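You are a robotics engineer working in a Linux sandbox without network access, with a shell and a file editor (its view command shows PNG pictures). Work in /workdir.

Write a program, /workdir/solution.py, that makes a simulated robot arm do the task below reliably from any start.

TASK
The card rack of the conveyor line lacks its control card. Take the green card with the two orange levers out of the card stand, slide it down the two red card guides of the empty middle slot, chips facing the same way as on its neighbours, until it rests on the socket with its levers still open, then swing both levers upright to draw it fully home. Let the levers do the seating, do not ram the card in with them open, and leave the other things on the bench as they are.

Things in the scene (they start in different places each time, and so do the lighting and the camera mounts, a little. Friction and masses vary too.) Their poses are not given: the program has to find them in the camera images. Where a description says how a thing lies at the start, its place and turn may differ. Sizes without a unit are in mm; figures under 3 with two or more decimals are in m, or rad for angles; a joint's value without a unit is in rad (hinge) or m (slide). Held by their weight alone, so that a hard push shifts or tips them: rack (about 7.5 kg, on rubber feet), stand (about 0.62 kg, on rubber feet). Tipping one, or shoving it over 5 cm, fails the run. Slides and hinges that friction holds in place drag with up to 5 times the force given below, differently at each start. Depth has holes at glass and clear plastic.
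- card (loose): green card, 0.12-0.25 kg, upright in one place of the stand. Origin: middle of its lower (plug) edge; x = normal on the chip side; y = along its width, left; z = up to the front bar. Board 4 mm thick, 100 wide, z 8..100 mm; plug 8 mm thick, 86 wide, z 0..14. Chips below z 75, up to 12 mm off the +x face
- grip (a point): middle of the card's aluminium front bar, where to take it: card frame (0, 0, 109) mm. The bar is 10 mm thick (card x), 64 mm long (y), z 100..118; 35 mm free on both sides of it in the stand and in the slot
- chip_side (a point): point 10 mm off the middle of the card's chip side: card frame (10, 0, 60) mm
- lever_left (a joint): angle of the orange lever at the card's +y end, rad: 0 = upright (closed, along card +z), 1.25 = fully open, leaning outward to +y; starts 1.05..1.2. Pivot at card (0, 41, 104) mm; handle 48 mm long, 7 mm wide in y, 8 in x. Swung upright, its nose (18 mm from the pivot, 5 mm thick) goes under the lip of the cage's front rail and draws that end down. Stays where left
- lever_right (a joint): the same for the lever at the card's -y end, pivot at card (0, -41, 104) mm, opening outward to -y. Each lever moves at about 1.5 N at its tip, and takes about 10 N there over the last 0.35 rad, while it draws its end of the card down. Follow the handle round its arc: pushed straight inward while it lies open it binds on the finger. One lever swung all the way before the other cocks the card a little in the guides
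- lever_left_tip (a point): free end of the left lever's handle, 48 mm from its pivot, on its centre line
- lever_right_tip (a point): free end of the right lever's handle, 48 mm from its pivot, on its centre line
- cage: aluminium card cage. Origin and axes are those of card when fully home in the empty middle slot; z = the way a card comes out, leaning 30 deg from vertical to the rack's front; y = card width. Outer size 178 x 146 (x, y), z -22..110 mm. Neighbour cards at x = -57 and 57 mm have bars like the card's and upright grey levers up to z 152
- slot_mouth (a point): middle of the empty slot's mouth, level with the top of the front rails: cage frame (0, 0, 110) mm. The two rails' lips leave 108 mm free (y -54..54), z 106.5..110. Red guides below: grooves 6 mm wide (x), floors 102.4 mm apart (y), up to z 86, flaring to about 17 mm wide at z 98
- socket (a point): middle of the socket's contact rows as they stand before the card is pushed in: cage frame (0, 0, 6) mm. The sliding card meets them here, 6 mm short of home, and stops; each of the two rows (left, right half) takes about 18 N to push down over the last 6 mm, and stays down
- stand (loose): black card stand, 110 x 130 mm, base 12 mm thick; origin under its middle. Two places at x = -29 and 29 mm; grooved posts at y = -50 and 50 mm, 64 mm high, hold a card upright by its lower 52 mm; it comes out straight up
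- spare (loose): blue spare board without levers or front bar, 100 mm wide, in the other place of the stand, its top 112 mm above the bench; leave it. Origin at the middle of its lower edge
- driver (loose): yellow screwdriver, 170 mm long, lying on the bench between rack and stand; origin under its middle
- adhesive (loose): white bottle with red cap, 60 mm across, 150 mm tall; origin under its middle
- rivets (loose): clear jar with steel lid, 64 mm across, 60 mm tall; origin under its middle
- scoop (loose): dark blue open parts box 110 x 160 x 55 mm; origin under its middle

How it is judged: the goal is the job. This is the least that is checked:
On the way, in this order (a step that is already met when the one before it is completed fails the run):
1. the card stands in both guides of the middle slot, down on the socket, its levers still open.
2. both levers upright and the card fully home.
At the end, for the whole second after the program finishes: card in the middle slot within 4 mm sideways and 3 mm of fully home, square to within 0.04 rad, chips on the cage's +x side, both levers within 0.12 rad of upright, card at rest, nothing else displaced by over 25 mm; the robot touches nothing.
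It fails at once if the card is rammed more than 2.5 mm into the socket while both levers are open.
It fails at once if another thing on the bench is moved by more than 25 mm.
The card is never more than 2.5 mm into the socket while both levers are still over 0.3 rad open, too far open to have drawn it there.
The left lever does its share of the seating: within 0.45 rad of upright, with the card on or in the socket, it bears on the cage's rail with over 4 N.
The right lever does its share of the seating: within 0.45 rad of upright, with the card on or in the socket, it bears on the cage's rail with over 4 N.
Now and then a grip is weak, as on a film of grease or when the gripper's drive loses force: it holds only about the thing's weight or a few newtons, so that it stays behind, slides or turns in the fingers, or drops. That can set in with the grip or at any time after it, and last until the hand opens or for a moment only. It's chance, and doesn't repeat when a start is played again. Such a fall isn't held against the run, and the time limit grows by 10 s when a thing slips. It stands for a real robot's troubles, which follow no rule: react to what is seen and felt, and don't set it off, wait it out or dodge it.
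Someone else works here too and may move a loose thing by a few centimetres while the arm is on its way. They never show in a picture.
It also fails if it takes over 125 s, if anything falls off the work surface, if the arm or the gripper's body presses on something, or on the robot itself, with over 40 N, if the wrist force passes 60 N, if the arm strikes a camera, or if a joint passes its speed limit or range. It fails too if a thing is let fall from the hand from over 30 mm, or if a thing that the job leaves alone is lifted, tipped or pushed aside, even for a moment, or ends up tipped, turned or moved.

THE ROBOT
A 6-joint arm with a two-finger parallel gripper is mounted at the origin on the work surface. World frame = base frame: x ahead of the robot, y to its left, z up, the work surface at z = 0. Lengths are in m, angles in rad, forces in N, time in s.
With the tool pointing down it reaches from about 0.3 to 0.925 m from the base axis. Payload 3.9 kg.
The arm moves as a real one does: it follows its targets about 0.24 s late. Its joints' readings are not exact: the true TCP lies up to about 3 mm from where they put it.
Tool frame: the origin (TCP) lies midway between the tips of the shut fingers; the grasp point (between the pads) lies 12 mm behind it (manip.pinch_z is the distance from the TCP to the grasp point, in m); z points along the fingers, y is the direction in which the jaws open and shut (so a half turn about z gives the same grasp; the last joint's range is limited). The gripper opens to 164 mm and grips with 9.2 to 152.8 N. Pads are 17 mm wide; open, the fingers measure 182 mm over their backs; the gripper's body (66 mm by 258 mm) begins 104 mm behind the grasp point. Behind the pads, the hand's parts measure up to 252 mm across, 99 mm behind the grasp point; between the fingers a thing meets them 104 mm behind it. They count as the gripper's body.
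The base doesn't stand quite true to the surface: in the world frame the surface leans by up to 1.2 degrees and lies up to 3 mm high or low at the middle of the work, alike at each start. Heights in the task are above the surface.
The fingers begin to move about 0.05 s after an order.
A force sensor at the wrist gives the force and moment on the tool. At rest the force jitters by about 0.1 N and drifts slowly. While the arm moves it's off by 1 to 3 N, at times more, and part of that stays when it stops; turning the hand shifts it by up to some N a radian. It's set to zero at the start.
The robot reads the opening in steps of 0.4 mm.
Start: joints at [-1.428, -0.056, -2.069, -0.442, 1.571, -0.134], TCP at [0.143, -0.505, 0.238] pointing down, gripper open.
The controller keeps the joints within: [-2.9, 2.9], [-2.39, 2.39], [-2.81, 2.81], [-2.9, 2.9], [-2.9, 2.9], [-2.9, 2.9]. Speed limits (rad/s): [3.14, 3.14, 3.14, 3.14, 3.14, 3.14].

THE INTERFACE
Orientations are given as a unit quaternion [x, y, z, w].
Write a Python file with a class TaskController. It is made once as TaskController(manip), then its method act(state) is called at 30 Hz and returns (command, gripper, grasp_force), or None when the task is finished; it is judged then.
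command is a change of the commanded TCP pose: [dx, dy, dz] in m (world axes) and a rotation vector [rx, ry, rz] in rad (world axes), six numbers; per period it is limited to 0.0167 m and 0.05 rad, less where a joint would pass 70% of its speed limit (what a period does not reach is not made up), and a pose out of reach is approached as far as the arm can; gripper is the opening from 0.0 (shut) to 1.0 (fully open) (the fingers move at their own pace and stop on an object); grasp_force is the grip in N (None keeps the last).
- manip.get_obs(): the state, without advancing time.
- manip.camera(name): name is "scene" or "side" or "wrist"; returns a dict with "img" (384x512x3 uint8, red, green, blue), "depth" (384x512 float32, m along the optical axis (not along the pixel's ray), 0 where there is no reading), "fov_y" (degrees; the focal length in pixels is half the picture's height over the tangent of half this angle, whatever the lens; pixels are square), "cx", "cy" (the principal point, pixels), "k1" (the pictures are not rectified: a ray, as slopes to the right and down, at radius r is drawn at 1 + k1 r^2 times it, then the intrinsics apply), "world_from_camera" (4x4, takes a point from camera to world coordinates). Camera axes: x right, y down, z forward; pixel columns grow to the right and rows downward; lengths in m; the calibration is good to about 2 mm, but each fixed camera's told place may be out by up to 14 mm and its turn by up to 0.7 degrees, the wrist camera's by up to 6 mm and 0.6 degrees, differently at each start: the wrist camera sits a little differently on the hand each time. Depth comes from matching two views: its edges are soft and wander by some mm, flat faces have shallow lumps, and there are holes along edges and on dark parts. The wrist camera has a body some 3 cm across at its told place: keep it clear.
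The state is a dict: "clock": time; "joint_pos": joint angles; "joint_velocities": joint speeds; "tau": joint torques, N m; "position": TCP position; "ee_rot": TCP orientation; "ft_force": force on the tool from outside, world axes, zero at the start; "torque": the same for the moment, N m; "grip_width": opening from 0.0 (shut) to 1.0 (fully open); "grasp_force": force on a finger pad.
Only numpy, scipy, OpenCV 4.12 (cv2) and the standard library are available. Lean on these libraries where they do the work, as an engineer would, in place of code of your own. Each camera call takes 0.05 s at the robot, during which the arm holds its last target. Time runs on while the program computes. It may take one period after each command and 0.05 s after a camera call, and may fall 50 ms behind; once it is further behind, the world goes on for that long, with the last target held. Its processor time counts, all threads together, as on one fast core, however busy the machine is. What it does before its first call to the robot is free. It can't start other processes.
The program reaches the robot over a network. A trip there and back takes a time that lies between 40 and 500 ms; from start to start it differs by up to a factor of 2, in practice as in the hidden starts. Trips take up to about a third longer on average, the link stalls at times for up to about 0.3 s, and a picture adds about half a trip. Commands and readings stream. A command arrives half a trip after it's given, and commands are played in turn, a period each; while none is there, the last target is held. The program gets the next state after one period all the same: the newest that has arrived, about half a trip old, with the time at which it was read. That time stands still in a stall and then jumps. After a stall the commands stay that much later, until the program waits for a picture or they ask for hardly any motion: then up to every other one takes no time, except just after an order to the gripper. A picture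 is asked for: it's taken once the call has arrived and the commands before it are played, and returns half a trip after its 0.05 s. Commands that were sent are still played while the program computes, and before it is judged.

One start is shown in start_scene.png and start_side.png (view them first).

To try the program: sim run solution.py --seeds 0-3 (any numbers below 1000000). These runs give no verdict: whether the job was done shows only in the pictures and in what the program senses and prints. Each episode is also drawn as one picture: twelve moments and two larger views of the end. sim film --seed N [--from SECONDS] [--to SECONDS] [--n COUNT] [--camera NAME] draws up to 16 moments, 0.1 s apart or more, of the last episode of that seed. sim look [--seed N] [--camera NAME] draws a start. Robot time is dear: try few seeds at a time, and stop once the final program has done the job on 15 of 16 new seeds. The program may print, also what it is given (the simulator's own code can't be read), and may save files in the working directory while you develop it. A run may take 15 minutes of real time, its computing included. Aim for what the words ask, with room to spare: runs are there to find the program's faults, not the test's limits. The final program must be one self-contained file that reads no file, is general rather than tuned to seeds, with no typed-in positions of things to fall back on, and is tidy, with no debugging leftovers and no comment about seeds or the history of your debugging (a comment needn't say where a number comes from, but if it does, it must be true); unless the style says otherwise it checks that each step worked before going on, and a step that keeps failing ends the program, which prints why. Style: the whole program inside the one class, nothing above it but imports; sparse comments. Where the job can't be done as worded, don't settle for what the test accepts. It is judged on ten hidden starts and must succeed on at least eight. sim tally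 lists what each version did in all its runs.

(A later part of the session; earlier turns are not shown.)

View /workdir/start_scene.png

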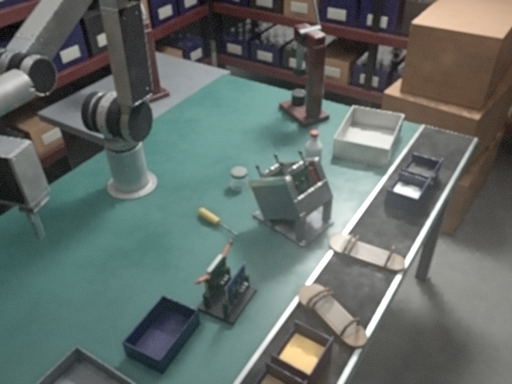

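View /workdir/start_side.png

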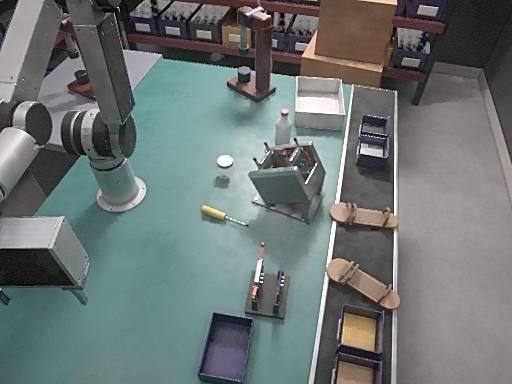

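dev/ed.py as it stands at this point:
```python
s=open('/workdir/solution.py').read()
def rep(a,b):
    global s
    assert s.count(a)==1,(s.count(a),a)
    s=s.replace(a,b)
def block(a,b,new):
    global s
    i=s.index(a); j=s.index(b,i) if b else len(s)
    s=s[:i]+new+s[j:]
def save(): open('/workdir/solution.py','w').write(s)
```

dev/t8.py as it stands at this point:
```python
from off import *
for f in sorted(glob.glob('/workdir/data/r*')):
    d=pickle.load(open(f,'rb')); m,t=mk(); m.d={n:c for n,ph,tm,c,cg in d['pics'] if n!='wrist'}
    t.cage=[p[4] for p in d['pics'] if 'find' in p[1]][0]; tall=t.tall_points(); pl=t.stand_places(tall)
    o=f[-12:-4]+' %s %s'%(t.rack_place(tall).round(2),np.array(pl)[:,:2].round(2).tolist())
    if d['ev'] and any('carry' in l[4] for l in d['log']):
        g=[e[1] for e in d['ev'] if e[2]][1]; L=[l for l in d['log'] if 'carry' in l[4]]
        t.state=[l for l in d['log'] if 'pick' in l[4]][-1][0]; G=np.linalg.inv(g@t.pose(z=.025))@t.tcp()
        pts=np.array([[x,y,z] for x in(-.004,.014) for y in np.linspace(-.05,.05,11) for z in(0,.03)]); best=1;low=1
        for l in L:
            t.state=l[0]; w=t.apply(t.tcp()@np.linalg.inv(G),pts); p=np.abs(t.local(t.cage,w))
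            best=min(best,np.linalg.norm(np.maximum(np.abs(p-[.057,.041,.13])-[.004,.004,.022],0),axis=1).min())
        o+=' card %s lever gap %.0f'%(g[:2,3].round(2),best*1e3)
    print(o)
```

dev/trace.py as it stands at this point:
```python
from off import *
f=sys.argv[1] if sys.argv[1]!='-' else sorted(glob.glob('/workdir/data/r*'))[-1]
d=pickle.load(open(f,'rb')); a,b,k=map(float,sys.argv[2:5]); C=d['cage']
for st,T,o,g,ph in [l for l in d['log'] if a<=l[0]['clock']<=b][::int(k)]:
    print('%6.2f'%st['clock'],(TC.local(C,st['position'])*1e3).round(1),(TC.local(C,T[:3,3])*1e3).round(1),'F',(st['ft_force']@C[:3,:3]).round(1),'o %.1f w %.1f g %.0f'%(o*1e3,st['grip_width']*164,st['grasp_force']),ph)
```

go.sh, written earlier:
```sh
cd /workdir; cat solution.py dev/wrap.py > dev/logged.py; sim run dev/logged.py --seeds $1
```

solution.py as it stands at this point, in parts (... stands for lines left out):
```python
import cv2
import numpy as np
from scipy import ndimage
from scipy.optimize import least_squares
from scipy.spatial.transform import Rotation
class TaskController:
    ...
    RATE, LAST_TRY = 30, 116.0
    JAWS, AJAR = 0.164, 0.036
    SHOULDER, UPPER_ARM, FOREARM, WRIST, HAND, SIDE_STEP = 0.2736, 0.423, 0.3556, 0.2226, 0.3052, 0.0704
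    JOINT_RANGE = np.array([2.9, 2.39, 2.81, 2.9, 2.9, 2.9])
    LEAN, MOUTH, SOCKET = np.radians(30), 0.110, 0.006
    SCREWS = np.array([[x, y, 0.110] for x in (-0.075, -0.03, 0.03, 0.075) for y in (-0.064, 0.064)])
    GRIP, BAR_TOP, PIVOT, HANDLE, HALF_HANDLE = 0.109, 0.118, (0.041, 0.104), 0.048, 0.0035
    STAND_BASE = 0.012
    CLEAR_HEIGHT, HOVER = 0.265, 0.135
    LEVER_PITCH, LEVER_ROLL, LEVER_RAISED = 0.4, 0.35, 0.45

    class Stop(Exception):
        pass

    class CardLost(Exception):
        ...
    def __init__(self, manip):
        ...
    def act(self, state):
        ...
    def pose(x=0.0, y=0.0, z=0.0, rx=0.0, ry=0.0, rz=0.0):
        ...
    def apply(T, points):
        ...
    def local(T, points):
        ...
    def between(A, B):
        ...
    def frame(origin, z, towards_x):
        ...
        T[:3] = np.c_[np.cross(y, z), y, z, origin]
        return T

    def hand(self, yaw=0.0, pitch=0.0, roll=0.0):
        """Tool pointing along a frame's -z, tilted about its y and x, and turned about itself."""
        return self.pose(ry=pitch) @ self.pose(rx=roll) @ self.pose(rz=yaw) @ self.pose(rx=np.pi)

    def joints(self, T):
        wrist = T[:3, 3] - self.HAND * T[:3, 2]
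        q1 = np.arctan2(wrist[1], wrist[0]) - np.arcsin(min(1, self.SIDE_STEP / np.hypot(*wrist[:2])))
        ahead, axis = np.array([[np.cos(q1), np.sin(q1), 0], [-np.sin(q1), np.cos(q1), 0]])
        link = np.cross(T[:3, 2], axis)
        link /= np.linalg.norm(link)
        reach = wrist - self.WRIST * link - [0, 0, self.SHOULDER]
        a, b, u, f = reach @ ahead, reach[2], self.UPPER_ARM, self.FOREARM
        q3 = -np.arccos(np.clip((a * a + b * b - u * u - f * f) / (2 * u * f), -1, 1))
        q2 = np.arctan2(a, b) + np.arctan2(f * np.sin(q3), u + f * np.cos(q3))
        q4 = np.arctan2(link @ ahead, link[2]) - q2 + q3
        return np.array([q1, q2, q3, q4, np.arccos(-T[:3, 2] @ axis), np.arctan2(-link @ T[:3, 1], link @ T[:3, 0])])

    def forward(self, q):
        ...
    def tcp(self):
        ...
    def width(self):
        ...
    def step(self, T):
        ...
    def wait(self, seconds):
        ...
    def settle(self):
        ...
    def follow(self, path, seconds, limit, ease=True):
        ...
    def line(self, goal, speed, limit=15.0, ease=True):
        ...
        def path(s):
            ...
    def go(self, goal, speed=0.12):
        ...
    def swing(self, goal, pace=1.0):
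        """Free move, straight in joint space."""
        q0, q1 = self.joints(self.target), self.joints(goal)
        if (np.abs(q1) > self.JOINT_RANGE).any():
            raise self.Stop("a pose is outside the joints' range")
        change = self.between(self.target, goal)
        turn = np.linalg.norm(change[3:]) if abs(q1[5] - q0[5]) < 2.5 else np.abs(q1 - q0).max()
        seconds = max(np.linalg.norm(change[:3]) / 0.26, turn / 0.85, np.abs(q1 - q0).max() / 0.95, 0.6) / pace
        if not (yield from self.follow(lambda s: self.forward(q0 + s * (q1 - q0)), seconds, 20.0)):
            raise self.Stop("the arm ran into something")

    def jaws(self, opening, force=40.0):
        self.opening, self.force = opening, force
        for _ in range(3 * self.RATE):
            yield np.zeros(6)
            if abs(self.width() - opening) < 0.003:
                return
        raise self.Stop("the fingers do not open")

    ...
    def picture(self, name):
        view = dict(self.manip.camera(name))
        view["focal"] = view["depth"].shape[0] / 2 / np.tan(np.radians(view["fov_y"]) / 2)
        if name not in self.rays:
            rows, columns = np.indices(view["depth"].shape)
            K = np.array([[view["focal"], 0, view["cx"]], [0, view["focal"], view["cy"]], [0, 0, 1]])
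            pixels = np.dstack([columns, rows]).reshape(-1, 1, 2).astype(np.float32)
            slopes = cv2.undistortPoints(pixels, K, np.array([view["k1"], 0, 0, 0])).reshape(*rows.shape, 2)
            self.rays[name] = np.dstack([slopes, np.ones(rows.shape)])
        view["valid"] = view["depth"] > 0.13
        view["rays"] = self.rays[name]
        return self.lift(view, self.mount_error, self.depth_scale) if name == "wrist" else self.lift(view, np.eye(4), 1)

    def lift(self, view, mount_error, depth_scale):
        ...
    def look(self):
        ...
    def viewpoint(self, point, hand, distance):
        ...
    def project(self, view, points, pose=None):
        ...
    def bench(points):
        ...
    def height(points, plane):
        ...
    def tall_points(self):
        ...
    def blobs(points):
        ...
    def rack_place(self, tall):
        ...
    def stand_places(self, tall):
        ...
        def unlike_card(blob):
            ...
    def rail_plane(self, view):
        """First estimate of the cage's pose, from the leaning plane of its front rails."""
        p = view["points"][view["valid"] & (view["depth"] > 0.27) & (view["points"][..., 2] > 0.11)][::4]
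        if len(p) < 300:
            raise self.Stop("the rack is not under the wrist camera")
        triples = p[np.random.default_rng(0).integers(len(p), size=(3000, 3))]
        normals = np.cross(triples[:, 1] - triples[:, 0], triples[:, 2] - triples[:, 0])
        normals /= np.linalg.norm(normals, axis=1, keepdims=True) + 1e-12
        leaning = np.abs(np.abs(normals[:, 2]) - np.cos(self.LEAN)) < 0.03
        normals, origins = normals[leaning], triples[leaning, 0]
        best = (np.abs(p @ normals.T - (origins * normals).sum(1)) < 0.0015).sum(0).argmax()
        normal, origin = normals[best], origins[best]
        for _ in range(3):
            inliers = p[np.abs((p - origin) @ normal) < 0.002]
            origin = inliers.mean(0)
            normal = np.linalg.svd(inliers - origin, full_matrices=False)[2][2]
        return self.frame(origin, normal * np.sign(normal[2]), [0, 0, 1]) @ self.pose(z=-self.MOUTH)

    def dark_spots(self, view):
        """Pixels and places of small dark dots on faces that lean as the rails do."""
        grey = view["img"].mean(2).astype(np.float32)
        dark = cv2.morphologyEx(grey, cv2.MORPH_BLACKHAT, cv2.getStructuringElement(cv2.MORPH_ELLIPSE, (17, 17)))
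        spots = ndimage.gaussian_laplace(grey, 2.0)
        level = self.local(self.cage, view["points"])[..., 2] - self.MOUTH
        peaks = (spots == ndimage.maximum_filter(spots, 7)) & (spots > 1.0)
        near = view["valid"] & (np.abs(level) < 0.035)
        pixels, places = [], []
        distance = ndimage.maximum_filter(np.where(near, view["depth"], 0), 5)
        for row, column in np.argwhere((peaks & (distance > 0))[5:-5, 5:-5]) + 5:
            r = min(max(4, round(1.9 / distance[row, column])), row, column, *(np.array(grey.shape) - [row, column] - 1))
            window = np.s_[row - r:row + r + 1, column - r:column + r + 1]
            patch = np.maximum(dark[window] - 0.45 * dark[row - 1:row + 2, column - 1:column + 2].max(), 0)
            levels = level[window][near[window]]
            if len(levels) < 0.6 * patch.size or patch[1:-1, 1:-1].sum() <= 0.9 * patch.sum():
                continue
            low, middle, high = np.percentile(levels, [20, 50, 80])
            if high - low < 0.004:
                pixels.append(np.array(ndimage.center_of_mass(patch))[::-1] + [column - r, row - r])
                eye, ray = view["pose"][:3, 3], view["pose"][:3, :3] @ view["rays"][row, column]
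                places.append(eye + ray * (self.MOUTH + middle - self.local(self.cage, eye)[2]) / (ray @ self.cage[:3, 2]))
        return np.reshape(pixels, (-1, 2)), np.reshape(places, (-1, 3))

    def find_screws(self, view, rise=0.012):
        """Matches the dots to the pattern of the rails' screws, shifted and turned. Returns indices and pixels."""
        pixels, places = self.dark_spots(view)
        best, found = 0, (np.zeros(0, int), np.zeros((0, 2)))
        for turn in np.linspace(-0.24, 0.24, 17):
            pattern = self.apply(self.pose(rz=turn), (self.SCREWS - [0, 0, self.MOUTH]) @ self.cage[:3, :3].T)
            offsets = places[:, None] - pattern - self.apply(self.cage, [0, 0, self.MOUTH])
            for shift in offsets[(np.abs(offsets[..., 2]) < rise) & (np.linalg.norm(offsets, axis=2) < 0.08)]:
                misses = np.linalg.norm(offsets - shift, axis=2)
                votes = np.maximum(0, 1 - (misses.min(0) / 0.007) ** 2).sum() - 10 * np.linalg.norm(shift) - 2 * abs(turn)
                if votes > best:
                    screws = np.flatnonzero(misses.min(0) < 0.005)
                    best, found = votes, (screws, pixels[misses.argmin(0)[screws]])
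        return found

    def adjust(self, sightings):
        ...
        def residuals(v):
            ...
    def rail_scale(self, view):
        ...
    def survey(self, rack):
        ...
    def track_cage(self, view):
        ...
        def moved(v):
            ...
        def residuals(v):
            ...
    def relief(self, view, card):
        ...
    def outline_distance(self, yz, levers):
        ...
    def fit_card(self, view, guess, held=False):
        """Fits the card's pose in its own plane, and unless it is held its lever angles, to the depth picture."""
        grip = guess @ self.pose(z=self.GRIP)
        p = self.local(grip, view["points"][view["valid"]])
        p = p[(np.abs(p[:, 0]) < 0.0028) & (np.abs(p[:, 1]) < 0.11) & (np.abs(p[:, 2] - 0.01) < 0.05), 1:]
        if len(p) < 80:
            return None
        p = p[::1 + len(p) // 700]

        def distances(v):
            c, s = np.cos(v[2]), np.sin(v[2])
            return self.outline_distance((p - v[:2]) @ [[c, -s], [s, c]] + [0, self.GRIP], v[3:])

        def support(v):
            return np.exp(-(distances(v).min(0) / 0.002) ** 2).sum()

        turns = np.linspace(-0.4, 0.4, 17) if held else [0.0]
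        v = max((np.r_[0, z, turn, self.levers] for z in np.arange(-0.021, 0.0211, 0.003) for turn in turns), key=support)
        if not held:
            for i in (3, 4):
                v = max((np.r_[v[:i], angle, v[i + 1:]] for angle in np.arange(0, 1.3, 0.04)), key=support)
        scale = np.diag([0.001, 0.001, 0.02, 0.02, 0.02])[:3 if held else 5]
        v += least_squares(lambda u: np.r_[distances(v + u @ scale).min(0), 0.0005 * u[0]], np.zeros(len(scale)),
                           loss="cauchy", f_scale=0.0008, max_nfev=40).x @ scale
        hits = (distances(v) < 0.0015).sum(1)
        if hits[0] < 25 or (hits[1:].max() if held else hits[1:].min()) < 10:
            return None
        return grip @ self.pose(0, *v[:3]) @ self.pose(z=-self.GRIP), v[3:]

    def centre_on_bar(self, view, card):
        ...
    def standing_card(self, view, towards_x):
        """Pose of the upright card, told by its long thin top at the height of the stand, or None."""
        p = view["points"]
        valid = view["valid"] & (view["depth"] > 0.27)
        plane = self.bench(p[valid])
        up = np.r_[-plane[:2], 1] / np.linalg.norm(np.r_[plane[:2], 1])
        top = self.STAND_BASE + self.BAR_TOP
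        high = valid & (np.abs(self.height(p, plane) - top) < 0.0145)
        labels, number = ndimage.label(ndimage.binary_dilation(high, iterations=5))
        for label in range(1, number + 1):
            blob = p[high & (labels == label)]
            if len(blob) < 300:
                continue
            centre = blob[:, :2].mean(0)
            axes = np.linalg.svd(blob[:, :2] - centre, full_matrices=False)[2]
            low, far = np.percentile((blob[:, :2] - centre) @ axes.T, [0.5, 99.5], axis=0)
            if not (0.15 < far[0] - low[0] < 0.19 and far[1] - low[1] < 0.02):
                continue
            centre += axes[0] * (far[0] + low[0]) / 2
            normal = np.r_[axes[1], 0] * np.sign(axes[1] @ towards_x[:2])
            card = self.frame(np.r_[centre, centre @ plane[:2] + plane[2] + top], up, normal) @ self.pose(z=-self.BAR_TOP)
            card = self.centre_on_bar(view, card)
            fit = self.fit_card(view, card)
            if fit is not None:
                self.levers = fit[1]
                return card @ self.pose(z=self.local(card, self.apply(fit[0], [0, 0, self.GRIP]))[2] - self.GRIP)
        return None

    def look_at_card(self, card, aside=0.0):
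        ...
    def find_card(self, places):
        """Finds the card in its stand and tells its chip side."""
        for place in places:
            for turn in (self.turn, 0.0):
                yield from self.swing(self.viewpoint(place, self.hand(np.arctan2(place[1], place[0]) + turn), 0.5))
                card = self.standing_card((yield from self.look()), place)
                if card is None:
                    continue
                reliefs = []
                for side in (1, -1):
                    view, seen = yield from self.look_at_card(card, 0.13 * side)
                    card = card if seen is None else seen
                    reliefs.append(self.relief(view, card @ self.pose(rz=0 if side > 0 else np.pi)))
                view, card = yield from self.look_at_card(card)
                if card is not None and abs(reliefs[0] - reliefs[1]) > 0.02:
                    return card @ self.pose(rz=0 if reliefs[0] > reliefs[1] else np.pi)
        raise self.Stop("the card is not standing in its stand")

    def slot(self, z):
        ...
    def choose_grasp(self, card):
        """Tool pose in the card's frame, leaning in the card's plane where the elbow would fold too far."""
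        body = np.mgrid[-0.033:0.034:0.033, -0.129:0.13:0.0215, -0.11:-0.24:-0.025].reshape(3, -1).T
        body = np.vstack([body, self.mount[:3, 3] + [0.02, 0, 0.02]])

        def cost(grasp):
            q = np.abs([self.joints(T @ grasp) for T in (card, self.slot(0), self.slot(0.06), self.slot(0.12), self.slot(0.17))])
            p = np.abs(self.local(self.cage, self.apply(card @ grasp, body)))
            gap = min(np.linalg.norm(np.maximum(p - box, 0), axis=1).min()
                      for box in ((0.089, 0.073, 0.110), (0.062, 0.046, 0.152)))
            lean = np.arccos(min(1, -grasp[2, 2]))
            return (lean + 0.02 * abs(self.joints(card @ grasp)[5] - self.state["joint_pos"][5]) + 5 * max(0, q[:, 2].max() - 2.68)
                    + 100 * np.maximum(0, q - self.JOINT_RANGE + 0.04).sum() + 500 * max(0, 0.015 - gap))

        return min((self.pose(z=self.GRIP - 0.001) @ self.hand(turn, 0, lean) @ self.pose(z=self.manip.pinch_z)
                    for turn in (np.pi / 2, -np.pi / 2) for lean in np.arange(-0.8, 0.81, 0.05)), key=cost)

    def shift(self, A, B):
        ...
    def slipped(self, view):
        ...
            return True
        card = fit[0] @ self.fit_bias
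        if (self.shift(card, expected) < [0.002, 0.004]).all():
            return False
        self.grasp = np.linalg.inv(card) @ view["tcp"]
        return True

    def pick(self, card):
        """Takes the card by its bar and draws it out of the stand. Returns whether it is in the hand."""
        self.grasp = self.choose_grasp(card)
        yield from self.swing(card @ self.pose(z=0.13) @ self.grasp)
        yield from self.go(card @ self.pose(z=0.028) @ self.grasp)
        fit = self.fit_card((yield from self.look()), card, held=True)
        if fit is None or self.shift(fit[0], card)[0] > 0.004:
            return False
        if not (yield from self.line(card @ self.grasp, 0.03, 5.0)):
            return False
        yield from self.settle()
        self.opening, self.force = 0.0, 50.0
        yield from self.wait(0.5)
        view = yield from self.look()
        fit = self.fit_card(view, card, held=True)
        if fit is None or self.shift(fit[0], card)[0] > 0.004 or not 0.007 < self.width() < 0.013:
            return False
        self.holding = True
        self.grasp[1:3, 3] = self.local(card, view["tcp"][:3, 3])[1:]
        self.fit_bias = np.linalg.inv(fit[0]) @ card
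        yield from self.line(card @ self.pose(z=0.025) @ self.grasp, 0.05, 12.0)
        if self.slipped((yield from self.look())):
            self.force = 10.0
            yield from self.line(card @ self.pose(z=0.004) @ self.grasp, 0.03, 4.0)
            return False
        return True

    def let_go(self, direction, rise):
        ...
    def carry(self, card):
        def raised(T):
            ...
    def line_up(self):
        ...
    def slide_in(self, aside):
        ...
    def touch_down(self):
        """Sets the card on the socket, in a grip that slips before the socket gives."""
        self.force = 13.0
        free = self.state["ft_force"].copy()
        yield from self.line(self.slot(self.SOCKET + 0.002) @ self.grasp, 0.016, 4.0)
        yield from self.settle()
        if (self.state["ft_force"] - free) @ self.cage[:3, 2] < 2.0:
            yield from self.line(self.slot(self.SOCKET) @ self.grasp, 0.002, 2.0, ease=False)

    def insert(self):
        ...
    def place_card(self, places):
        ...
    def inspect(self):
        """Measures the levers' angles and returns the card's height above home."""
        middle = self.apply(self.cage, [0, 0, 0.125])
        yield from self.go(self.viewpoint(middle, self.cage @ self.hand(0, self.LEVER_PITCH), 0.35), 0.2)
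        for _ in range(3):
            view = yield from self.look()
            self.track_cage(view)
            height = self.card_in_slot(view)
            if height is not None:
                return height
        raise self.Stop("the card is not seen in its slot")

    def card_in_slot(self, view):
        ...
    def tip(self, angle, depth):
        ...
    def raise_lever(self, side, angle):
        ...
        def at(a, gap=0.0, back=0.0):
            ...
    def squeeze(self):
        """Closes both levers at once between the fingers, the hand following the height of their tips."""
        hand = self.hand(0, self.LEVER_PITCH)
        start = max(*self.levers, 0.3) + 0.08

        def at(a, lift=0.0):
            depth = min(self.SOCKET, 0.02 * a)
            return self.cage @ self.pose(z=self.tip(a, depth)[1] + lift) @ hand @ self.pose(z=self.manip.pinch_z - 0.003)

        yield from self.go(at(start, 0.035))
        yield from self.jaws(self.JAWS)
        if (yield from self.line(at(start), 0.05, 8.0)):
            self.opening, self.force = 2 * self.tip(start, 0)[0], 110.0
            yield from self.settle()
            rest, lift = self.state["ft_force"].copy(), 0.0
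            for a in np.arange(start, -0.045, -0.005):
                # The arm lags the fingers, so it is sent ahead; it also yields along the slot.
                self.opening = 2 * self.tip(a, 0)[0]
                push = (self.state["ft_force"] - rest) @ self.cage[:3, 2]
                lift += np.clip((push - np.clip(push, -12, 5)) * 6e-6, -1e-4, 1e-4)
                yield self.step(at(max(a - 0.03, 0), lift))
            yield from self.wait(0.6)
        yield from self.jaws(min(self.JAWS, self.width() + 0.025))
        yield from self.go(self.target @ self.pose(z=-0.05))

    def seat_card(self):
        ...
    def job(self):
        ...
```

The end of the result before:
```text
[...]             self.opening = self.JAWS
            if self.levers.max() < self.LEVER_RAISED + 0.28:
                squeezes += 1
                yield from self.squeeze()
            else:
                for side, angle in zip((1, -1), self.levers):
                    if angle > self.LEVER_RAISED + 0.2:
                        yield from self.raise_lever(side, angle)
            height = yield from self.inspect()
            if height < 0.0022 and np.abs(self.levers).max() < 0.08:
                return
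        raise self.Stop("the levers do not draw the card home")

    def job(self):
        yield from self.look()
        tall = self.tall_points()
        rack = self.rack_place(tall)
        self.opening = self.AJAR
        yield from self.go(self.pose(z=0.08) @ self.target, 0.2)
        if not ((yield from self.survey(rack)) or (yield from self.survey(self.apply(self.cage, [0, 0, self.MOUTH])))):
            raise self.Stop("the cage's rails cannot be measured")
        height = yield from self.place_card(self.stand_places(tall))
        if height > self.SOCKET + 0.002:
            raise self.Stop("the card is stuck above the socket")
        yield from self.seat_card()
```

```bash
cd /workdir/dev; python3 - <<'E'
from ed import *
rep("CLEAR_HEIGHT, HOVER = 0.265, 0.135","CLEAR_HEIGHT, HOVER = 0.29, 0.135")
block("        change = self.between(self.target, goal)\n        turn =","    def jaws(",'''        poses = [self.forward(q) for q in np.linspace(q0, q1, 6)]
        travel, turn = 5 * np.linalg.norm([self.between(*pair).reshape(2, 3) for pair in zip(poses, poses[1:])],
                                          axis=2).max(0)
        seconds = max(travel / 0.28, turn / 0.88, np.abs(q1 - q0).max() / 0.95, 0.6) / pace
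        if not (yield from self.follow(lambda s: self.forward(q0 + s * (q1 - q0)), seconds, 20.0)):
            raise self.Stop("the arm ran into something")

''')
rep("""    def jaws(self, opening, force=40.0):
        self.opening, self.force = opening, force
""","""    def jaws(self, opening):
        self.opening, self.force = opening, 40.0
""")
rep("""        return self.lift(view, self.mount_error, self.depth_scale) if name == "wrist" else self.lift(view, np.eye(4), 1)
""","""        if name == "wrist":
            return self.lift(view, self.mount_error, self.depth_scale)
        return self.lift(view, np.eye(4), 1)
""")
rep("""            q = np.abs([self.joints(T @ grasp) for T in (card, self.slot(0), self.slot(0.06), self.slot(0.12), self.slot(0.17))])
""","""            q = np.array([self.joints(T @ grasp) for T in stations])
""")
rep("""            return (lean + 0.02 * abs(self.joints(card @ grasp)[5] - self.state["joint_pos"][5]) + 5 * max(0, q[:, 2].max() - 2.68)
                    + 100 * np.maximum(0, q - self.JOINT_RANGE + 0.04).sum() + 500 * max(0, 0.015 - gap))
""","""            return (lean + 0.02 * abs(q[0, 5] - self.state["joint_pos"][5]) + 5 * max(0, -q[:, 2].min() - 2.68)
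                    + 100 * np.maximum(0, np.abs(q) - self.JOINT_RANGE + 0.04).sum() + 500 * max(0, 0.015 - gap))
""")
rep("""        body = np.vstack([body, self.mount[:3, 3] + [0.02, 0, 0.02]])
""","""        body = np.vstack([body, self.mount[:3, 3] + [0.02, 0, 0.02]])
        stations = [card] + [self.slot(z) for z in (0, 0.06, 0.12, 0.17)]
""")
rep("""            self.force = 10.0
""","""            self.force = 13.0
""")
rep("""            card = self.frame(np.r_[centre, centre @ plane[:2] + plane[2] + top], up, normal) @ self.pose(z=-self.BAR_TOP)
            card = self.centre_on_bar(view, card)
""","""            bar = self.frame(np.r_[centre, centre @ plane[:2] + plane[2] + top], up, normal)
            card = self.centre_on_bar(view, bar @ self.pose(z=-self.BAR_TOP))
""")
rep("""                places.append(eye + ray * (self.MOUTH + middle - self.local(self.cage, eye)[2]) / (ray @ self.cage[:3, 2]))
""","""                drop = self.MOUTH + middle - self.local(self.cage, eye)[2]
                places.append(eye + ray * drop / (ray @ self.cage[:3, 2]))
""")
rep("""                votes = np.maximum(0, 1 - (misses.min(0) / 0.007) ** 2).sum() - 10 * np.linalg.norm(shift) - 2 * abs(turn)
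""","""                votes = np.maximum(0, 1 - (misses.min(0) / 0.007) ** 2).sum()
                votes -= 10 * np.linalg.norm(shift) + 2 * abs(turn)
""")
rep("""        v = max((np.r_[0, z, turn, self.levers] for z in np.arange(-0.021, 0.0211, 0.003) for turn in turns), key=support)
""","""        heights = np.linspace(-0.021, 0.021, 15)
        v = max((np.r_[0, z, turn, self.levers] for z in heights for turn in turns), key=support)
""")
rep("""            r = min(max(4, round(1.9 / distance[row, column])), row, column, *(np.array(grey.shape) - [row, column] - 1))
""","""            margin = min(row, column, grey.shape[0] - row - 1, grey.shape[1] - column - 1)
            r = min(max(4, round(1.9 / distance[row, column])), margin)
""")
rep("""    def joints(self, T):
""","""    def joints(self, T):
        \"\"\"Joint angles for a tool pose, on the branch the arm starts in.\"\"\"
""")
save()
E
awk 'length>120{print FILENAME": "FNR}' ../solution.py; bash go.sh 100-103
```

```text
../solution.py: 738
seed 100: ran (83.36 s, 0.77 s of it while the program computed)
  peaks (forces smoothed over 0.04 s; joint_speed as a share of its limit): {'wrist_N': 16.94, 'joint_speed': 0.44}
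  printed:
       6.2 adjust [7] miss 0.05 [-0.  0.  0. -0. -0. -0.] mouth [0.4677 0.1375 0.1712]
      18.0 adjust [7, 8, 6, 7, 8] miss 0.28 [ 0.1161 -5.0451  1.5472 -3.6993 -3.0287  0.5213] mouth [0.4706 0.1388 0.1688]
    0.06 0.08 0.07 0.08 0.09 0.09 0.05 0.06 0.07 0.08   18.0 end survey True maxF 3.8
      20.5 card [ 506.  -155.9  126.4] [0.9345 0.356  0.0029]
      22.7 card [ 506.7 -154.4  126.1] [0.936  0.3519 0.0064]
    0.07   25.0 card [ 505.6 -156.2  126.1] [0.9332 0.3593 0.002 ]
    0.00   26.9 card [ 506.2 -155.3  126.1] [0.9353 0.3537 0.0035]
      26.9 end find_card  maxF 4.2
      26.9 grasp x [ 0.      0.995  -0.0998] z [ 0.     -0.0998 -0.995 ]
      29.8 fit True (array([-0.5, -0.2,  4.9]), array([1.15, 1.17]))
      32.6 fit True (array([-0.2, -0.5,  7.3]), array([1.15, 1.17]))
      34.4 fit True (array([-0.3, -0.5,  7.7]), array([1.15, 1.17]))
      34.4 slipped False w 0.0095
      34.4 end pick True maxF 4.6
      38.8 end carry None maxF 5.0
      40.4 track 6 True [ 1.2  0.2 -2.6]
      40.4 fit True (array([-0.2, -0.5,  8.4]), array([1.15, 1.17]))
      40.4 slipped False w 0.0095
      46.2 fit True (array([-0.5, -0.5,  5.3]), array([1.15, 1.17]))
      46.2 slipped False w 0.0099
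      46.2 track 4 True [-0.3  0.7  1.2]
      49.5 end touch_down None maxF 2.8
      49.5 end insert None maxF 3.3
      51.1 end let_go None maxF 2.1
      54.3 track 8 True [-0.4 -0.7  0.8]
      54.3 end inspect 0.00618014993823994 maxF 2.7
      54.3 levers [1.096 1.149]
      56.4 track 5 True [ 0.1 -0.1  0.7]
      61.5 end raise_lever None maxF 7.3
      63.7 track 5 True [-0.1  0.4  0.6]
      68.7 end raise_lever None maxF 17.0
      70.6 track 8 True [ 0.  -0.3 -0.7]
      70.6 end inspect 0.00629549276991434 maxF 4.3
      70.6 levers [0.511 0.65 ]
      79.9 end squeeze None maxF 11.9
      81.8 track 8 True [ 0.  -0.  -0.3]
      81.8 end inspect 0.0008783944845957431 maxF 3.1
      81.8 levers [-0.019  0.011]
    Done: the card is home and both levers are upright.
    file /workdir/data/r15384566.pkl maxq [1.43 0.55 2.66 1.68 1.92 2.66]
seed 101: ran (87.48 s, 0.78 s of it while the program computed)
  peaks (forces smoothed over 0.04 s; joint_speed as a share of its limit): {'wrist_N': 11.88, 'joint_speed': 0.45}
  printed:
       6.0 adjust [6] miss 0.04 [ 0.  0.  0.  0.  0. -0.] mouth [ 0.5152 -0.0747  0.1728]
      18.7 adjust [6, 8, 6, 7, 8] miss 0.39 [ 1.204  -2.5987  1.8513  1.9651 -7.1224 12.6352] mouth [ 0.5186 -0.0727  0.1707]
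    0.08 0.07 0.07 0.07 0.07 0.07 0.06 0.08 0.06 0.08   18.7 end survey True maxF 4.3
      21.6 card [659.6 186.5 126.8] [0.9566 0.2912 0.012 ]
      23.8 card [659.2 187.5 125.9] [0.9573 0.2887 0.0149]
    0.04   26.5 card [658.7 186.6 128. ] [0.9581 0.2863 0.0112]
    0.00   28.7 card [659.1 187.  127.1] [0.9578 0.2872 0.0132]
      28.7 end find_card  maxF 3.8
      28.7 grasp x [ 0.     -0.995  -0.0998] z [-0.      0.0998 -0.995 ]
      31.9 fit True (array([ 1.6, -0.9,  0.5]), array([1.1 , 1.16]))
      35.0 fit True (array([ 1.5, -0.9,  1.1]), array([1.1 , 1.16]))
      36.9 fit True (array([ 1.3, -0.9,  1.2]), array([1.1 , 1.16]))
      36.9 slipped False w 0.0095
      36.9 end pick True maxF 4.1
      41.2 end carry None maxF 4.0
      42.9 track 6 True [-0.1 -0.1 -0.3]
      42.9 fit True (array([ 1.5, -0.8,  0.6]), array([1.1 , 1.16]))
      42.9 slipped False w 0.0095
      48.8 fit True (array([ 1.5, -0.8,  3.9]), array([1.1 , 1.16]))
      48.8 slipped False w 0.0099
      48.8 track 4 True [-0.5  0.1 -0.3]
      52.2 end touch_down None maxF 1.8
      52.2 end insert None maxF 3.3
      53.8 end let_go None maxF 1.5
      57.3 track 8 True [ 0.7 -0.4  0.5]
      57.3 end inspect 0.006104165787735288 maxF 2.0
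      57.3 levers [1.104 1.156]
      59.7 track 5 True [0.5 0.2 0.2]
      64.7 end raise_lever None maxF 11.8
      67.2 track 5 True [-0.7  0.1 -0.3]
      72.3 end raise_lever None maxF 10.9
      74.4 track 8 True [ 0.2 -0.3  0.2]
      74.4 end inspect 0.006239653203492568 maxF 8.7
      74.4 levers [0.563 0.648]
      83.6 end squeeze None maxF 11.8
      85.8 track 8 True [-0.  0. -0.]
      85.8 end inspect 0.0007473243127680551 maxF 2.8
      85.8 levers [-0.019  0.002]
    Done: the card is home and both levers are upright.
    file /workdir/data/r15386136.pkl maxq [1.43 0.65 2.69 1.79 1.96 1.94]
seed 102: ran (110.52 s, 1.07 s of it while the program computed)
  peaks (forces smoothed over 0.04 s; joint_speed as a share of its limit): {'wrist_N': 9.86, 'joint_speed': 0.44}; upsets: ['rack was moved 26 mm at 62.8 s']
  printed:
       6.5 adjust [6] miss 0.08 [-0. -0.  0.  0. -0. -0.] mouth [0.5348 0.2897 0.1643]
      17.4 adjust [6, 8, 6, 6, 8] miss 0.22 [ 1.4195  2.5057 -3.4173 -3.353  -7.1438  7.0881] mouth [0.5318 0.2915 0.1688]
    0.05 0.06 0.06 0.08 0.08 0.08 0.05 0.06 0.07 0.07   17.4 end survey True maxF 5.4
      20.2 card [ 655.8 -132.1  126.8] [ 0.9987 -0.0506  0.0082]
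      22.2 card [ 656.6 -130.6  126.9] [ 0.9982 -0.0593  0.0113]
    0.05   24.4 card [ 655.4 -131.5  127.6] [ 0.9988 -0.0488  0.0071]
    0.00   26.1 card [ 656.1 -131.2  127.1] [ 0.9988 -0.0486  0.0092]
      26.1 end find_card  maxF 4.7
      26.1 grasp x [0. 1. 0.] z [ 0.  0. -1.]
      28.8 fit True (array([  0.1,   0.1, -11.1]), array([1.08, 1.15]))
      31.4 fit True (array([ 0.3,  0.1, -9.6]), array([1.08, 1.15]))
      31.4 WEAK True 6.6346583515405655
      33.0 LOST in pick
      33.0 WEAK False 0.0
      35.1 end let_go None maxF 2.2
      36.7 card [ 655.7 -131.2  127. ] [ 0.9989 -0.0465  0.0093]
      36.7 grasp x [0. 1. 0.] z [ 0.  0. -1.]
      39.3 fit True (array([  0.7,   0.2, -23. ]), array([1.05, 1.15]))
      42.1 fit True (array([  0.8,   0.3, -20.9]), array([1.05, 1.15]))
      42.1 WEAK True 4.5813920348882675
      43.6 LOST in pick
      43.6 WEAK False 0.0
      45.7 end let_go None maxF 2.3
      47.3 card [ 655.7 -131.2  127.1] [ 0.9987 -0.0498  0.0094]
      47.3 grasp x [0. 1. 0.] z [ 0.  0. -1.]
      49.9 fit True (array([  0.8,   0.3, -32.9]), array([1.04, 1.17]))
      52.6 fit True (array([  0.6,   0.5, -36.1]), array([1.04, 1.17]))
      54.2 fit True (array([  0.8,   0.4, -30.8]), array([1.04, 1.17]))
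      54.2 slipped False w 0.0095
      54.2 end pick True maxF 4.0
      59.0 end carry None maxF 4.4
      60.2 track 4 True [ 0.9  0.6 -1.6]
      60.2 fit True (array([  0.8,   0.6, -34.2]), array([1.04, 1.17]))
      60.2 slipped False w 0.0095
      65.7 fit True (array([  0.5,   0.7, -38. ]), array([1.04, 1.17]))
      65.7 slipped False w 0.0099
      65.7 track 4 True [-24.8   8.6   0.9]
      66.4 fit True (array([  0.6,   0.6, -33.4]), array([1.04, 1.17]))
      66.4 slipped False w 0.0099
      69.3 track 4 True [ 0.4 -0.4 -0.9]
      69.3 fit True (array([  0.4,   0.6, -37. ]), array([1.04, 1.17]))
      69.3 slipped False w 0.0095
      75.2 fit True (array([  0.7,   0.6, -36.9]), array([1.04, 1.17]))
      75.2 slipped False w 0.0099
      75.2 track 4 True [-0.4  0.4  0.6]
      78.6 end touch_down None maxF 5.2
      78.6 end insert None maxF 5.2
      80.0 end let_go None maxF 6.4
      83.0 track 8 True [-0.  -0.8  0.7]
      83.0 end inspect 0.0064776962467743004 maxF 2.1
      83.0 levers [1.079 1.13 ]
      85.0 track 5 True [-0.1 -0.1 -0.2]
      89.9 end raise_lever None maxF 8.4
      92.0 track 5 True [0.1 0.3 1.4]
      96.9 end raise_lever None maxF 7.9
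      98.7 track 8 True [ 0.1 -0.2 -0.5]
      98.7 end inspect 0.0061987186380815795 maxF 3.0
      98.7 levers [0.565 0.551]
     107.3 end squeeze None maxF 9.8
     109.0 track 8 True [ 0.   0.  -0.2]
     109.0 end inspect 0.0006924716321445035 maxF 3.7
     109.0 levers [ 0.008 -0.033]
    Done: the card is home and both levers are upright.
    file /workdir/data/r15413271.pkl maxq [1.43 0.53 2.43 1.63 1.92 2.07]
seed 103: ran (82.29 s, 0.88 s of it while the program computed)
  peaks (forces smoothed over 0.04 s; joint_speed as a share of its limit): {'wrist_N': 12.36, 'joint_speed': 0.43}; upsets: ['rack was moved 18 mm at 27.8 s']
  printed:
       5.2 adjust [7] miss 0.05 [-0. -0. -0. -0.  0. -0.] mouth [ 0.4877 -0.2025  0.1713]
      17.0 adjust [7, 8, 6, 7, 8] miss 0.38 [-2.4093 -1.4161 -0.7056  3.077  -3.7129  4.8999] mouth [ 0.4907 -0.1985  0.1715]
    0.06 0.07 0.07 0.09 0.07 0.06 0.05 0.07 0.06 0.08   17.0 end survey True maxF 3.8
      19.4 card [453.1  23.5 128. ] [0.9852 0.1713 0.0079]
      21.4 card [453.6  25.3 127.3] [0.9844 0.1758 0.0101]
    0.07   23.8 card [452.3  23.4 129. ] [0.9841 0.1772 0.0065]
    0.00   25.7 card [452.8  24.1 128.2] [0.9848 0.1734 0.0071]
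      25.7 end find_card  maxF 4.2
      25.7 grasp x [ 0. -1. -0.] z [-0.  0. -1.]
      28.6 fit True (array([ 1.8, -0.8,  4.6]), array([1.06, 1.2 ]))
      31.5 fit True (array([ 1.8, -1. ,  3.4]), array([1.06, 1.2 ]))
      33.2 fit True (array([ 2.2, -0.9,  8.6]), array([1.06, 1.2 ]))
      33.2 slipped False w 0.0095
      33.2 end pick True maxF 3.9
      36.8 end carry None maxF 4.5
      38.2 track 5 True [ -0.7 -18.   -3.5]
      38.2 fit True (array([ 1.7, -1.1,  2.8]), array([1.06, 1.2 ]))
      38.2 slipped False w 0.0095
      39.7 track 4 True [ 0.  -0.   0.6]
      39.7 fit True (array([ 1.8, -1.1,  2.6]), array([1.06, 1.2 ]))
      39.7 slipped False w 0.0095
      45.5 fit True (array([ 1.7, -1.1,  1.8]), array([1.06, 1.2 ]))
      45.5 slipped False w 0.0099
      45.5 track 4 True [-0.   0.2  0.4]
      49.0 end touch_down None maxF 2.3
      49.0 end insert None maxF 3.5
      50.6 end let_go None maxF 1.9
      53.7 track 8 True [ 0.3 -0.3  2.2]
      53.7 end inspect 0.005801213900742036 maxF 2.5
      53.7 levers [1.034 1.2  ]
      56.0 track 5 True [ 0.7  0.4 -0. ]
      60.9 end raise_lever None maxF 12.5
      63.3 track 5 True [-0.6 -0.2  0.4]
      68.3 end raise_lever None maxF 5.6
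      70.4 track 8 True [-0.1 -0.1 -0.5]
      70.4 end inspect 0.0058067413646829685 maxF 3.7
      70.4 levers [0.529 0.54 ]
      78.8 end squeeze None maxF 11.5
      80.6 track 8 True [ 0.  -0.  -0.1]
      80.6 end inspect 0.0006503695997987363 maxF 3.3
      80.6 levers [-0.034  0.003]
    Done: the card is home and both levers are upright.
    file /workdir/data/r15385052.pkl maxq [1.43 0.65 2.59 1.5  2.05 2.32]
seed 100 drawn, picture: /workdir/pics/film_47_100.png
seed 101 drawn, picture: /workdir/pics/film_47_101.png
seed 102 drawn, picture: /workdir/pics/film_47_102.png
seed 103 drawn, picture: /workdir/pics/film_47_103.png
4 run
```

```bash
cd /workdir/dev; python3 - <<'E'
from ed import *
rep("""        self.opening, self.force = 0.0, 50.0
        yield from self.wait(0.5)
        view = yield from self.look()
""","""        for _ in range(3):
            self.opening, self.force = 0.0, 50.0
            yield from self.wait(0.5)
            view = yield from self.look()
            if self.firm():
                break
            yield from self.jaws(self.AJAR)
""")
rep("if self.slipped((yield from self.look())):\n            self.force = 13.0\n","if self.slipped((yield from self.look())) or not self.firm():\n            self.force = 13.0\n")
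rep("""    def pick(self, card):""","""    def firm(self):
        return self.state["grasp_force"] > 0.7 * self.force

    def pick(self, card):""")
rep("abs(reliefs[0] - reliefs[1]) > 0.02","abs(reliefs[0] - reliefs[1]) > 0.012")
rep("""            return self.cage @ self.pose(z=self.tip(a, depth)[1] + lift) @ hand @ self.pose(z=self.manip.pinch_z - 0.003)
""","""            return self.cage @ self.pose(z=self.tip(a, depth)[1] + lift) @ hand
""")
rep("""        hand = self.hand(0, self.LEVER_PITCH)
        start""","""        hand = self.hand(0, self.LEVER_PITCH) @ self.pose(z=self.manip.pinch_z - 0.003)
        start""")
save()
E
awk 'length>120{print FILENAME": "FNR}' ../solution.py; wc -l ../solution.py; python3 t8.py | tail -4; python3 trace.py /workdir/data/r15413271.pkl 60 69.5 8
```

View /workdir/pics/film_47_102.png

```text
790 ../solution.py
15384566 [0.53 0.11 0.18] [[0.51, -0.15], [0.57, -0.13], [0.57, 0.45]] card [ 0.51 -0.16] lever gap 43
15385052 [ 0.54 -0.21  0.18] [[0.45, 0.02], [0.51, 0.43], [0.5, 0.02]] card [0.45 0.02] lever gap 45
15386136 [ 0.57 -0.1   0.18] [[0.65, 0.18], [0.5, 0.4], [0.6, 0.16]] card [0.66 0.19] lever gap 60
15413271 [0.58 0.25 0.18] [[0.65, -0.13], [0.59, -0.13]] card [ 0.66 -0.13] lever gap 43
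 60.21 [ 21.5  -5.2 219.1] [ 21.6  -5.2 218.3] F [-0.9  0.1 -1.2] o 0.0 w 9.5 g 50 insert/follow
 60.58 [ 21.5  -5.2 219.1] [ 21.8  -4.9 211.8] F [-0.9  0.2 -1.2] o 0.0 w 9.9 g 16 insert/follow
 60.83 [ 21.7  -5.  216.1] [ 22.1  -4.6 205.3] F [-1.   0.2 -1.4] o 0.0 w 9.9 g 16 insert/follow
 61.10 [ 21.9  -4.8 210. ] [ 22.2  -4.5 199.7] F [-0.5 -0.6 -1.4] o 0.0 w 9.9 g 16 insert/follow
 61.37 [ 22.1  -4.6 204.2] [ 22.2  -4.5 194.3] F [-0.7  0.2 -1.4] o 0.0 w 9.9 g 16 insert/follow
 61.62 [ 22.2  -4.5 199. ] [ 22.2  -4.5 189. ] F [-0.3  0.  -1.3] o 0.0 w 9.9 g 16 insert/follow
 61.89 [ 22.2  -4.5 193.6] [ 22.2  -4.5 183.7] F [-1.   0.  -1.7] o 0.0 w 9.9 g 16 insert/follow
 62.17 [ 22.2  -4.5 188. ] [ 22.2  -4.6 178.3] F [-0.8 -0.1 -0.8] o 0.0 w 9.9 g 16 insert/follow
 62.42 [ 22.2  -4.6 183.1] [ 22.2  -4.6 173. ] F [-0.7 -0.3 -1.2] o 0.0 w 9.9 g 16 insert/follow
 62.68 [ 22.2  -4.6 177.8] [ 22.2  -4.6 167.7] F [-1.1  0.1 -0.5] o 0.0 w 9.9 g 16 insert/follow
 62.95 [ 22.2  -4.6 172.5] [ 22.2  -4.6 162.3] F [-1.1  0.2 -1.1] o 0.0 w 9.9 g 16 insert/follow
 63.24 [ 22.2  -4.6 166.6] [ 22.2  -4.6 157. ] F [-0.7  0.  -1.2] o 0.0 w 9.9 g 16 insert/follow
 63.49 [ 22.2  -4.6 161.6] [ 22.2  -4.6 150.8] F [-0.9  0.1 -1.2] o 0.0 w 9.9 g 16 insert/follow
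 63.77 [ 22.2  -4.6 156.1] [ 22.2  -4.6 143. ] F [-1.1  0.4 -1.4] o 0.0 w 9.9 g 16 insert/follow
 64.03 [ 22.2  -4.6 149.6] [ 22.2  -4.6 135.2] F [-1.2  0.4 -1.7] o 0.0 w 9.9 g 16 insert/follow
 64.31 [ 22.2  -4.6 141.5] [ 22.2  -4.6 127.4] F [-1.1  0.  -1.4] o 0.0 w 9.9 g 16 insert/follow
 64.58 [ 22.1  -4.6 133.7] [ 22.2  -4.6 119.6] F [-1.2 -0.3 -1.4] o 0.0 w 9.9 g 16 insert/follow
 64.80 [ 21.7  -4.8 127. ] [ 22.2  -4.6 118.7] F [-1.   0.5 -1.3] o 0.0 w 9.9 g 16 insert/look
 65.11 [ 21.8  -4.7 119.8] [ 22.2  -4.6 118.7] F [-0.7  1.  -0.9] o 0.0 w 9.9 g 16 insert/look
 65.82 [ 22.1  -4.4 118.7] [ 22.1  -4.4 118.7] F [-0.4  2.9 -1.2] o 0.0 w 9.9 g 16 insert/look
 66.44 [ 22.1  -4.5 118.7] [ 22.1  -4.5 118.7] F [-0.9  3.6 -1. ] o 0.0 w 9.9 g 16 insert/follow
 66.71 [ 22.1  -4.6 118.6] [ 22.1  -4.5 125.5] F [-0.5  3.8 -2.1] o 0.0 w 9.5 g 50 insert/follow
 66.92 [ 22.1  -4.7 119. ] [ 22.1  -4.5 141.7] F [-0.8  4.6 -2.3] o 0.0 w 9.5 g 50 insert/follow
 67.21 [ 23.1  -4.9 127.1] [ 22.1  -4.5 164.3] F [-1.1  2.4 -2.3] o 0.0 w 9.5 g 50 insert/follow
 67.51 [ 22.5  -4.8 145.6] [ 22.1  -4.5 188.9] F [-0.8  0.1 -1.2] o 0.0 w 9.5 g 50 insert/follow
 67.75 [ 21.2  -5.  165.6] [ 22.1  -4.5 210.9] F [-0.4  2.4 -1. ] o 0.0 w 9.5 g 50 insert/follow
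 68.03 [ 21.3  -5.1 190.4] [ 22.1  -4.4 226.1] F [-0.   0.7 -1.6] o 0.0 w 9.5 g 50 insert/follow
 68.30 [ 21.4  -5.2 212. ] [ 22.1  -4.4 231.5] F [-1.1  0.6 -1.4] o 0.0 w 9.5 g 50 insert/follow
 68.58 [ 22.   -4.7 226.4] [ 22.1  -4.4 231.5] F [-0.9  0.5 -1.7] o 0.0 w 9.5 g 50 insert/look
 68.83 [ 22.1  -4.6 230.7] [ 22.1  -4.4 231.5] F [-1.1  0.4 -1.5] o 0.0 w 9.5 g 50 insert/look
```

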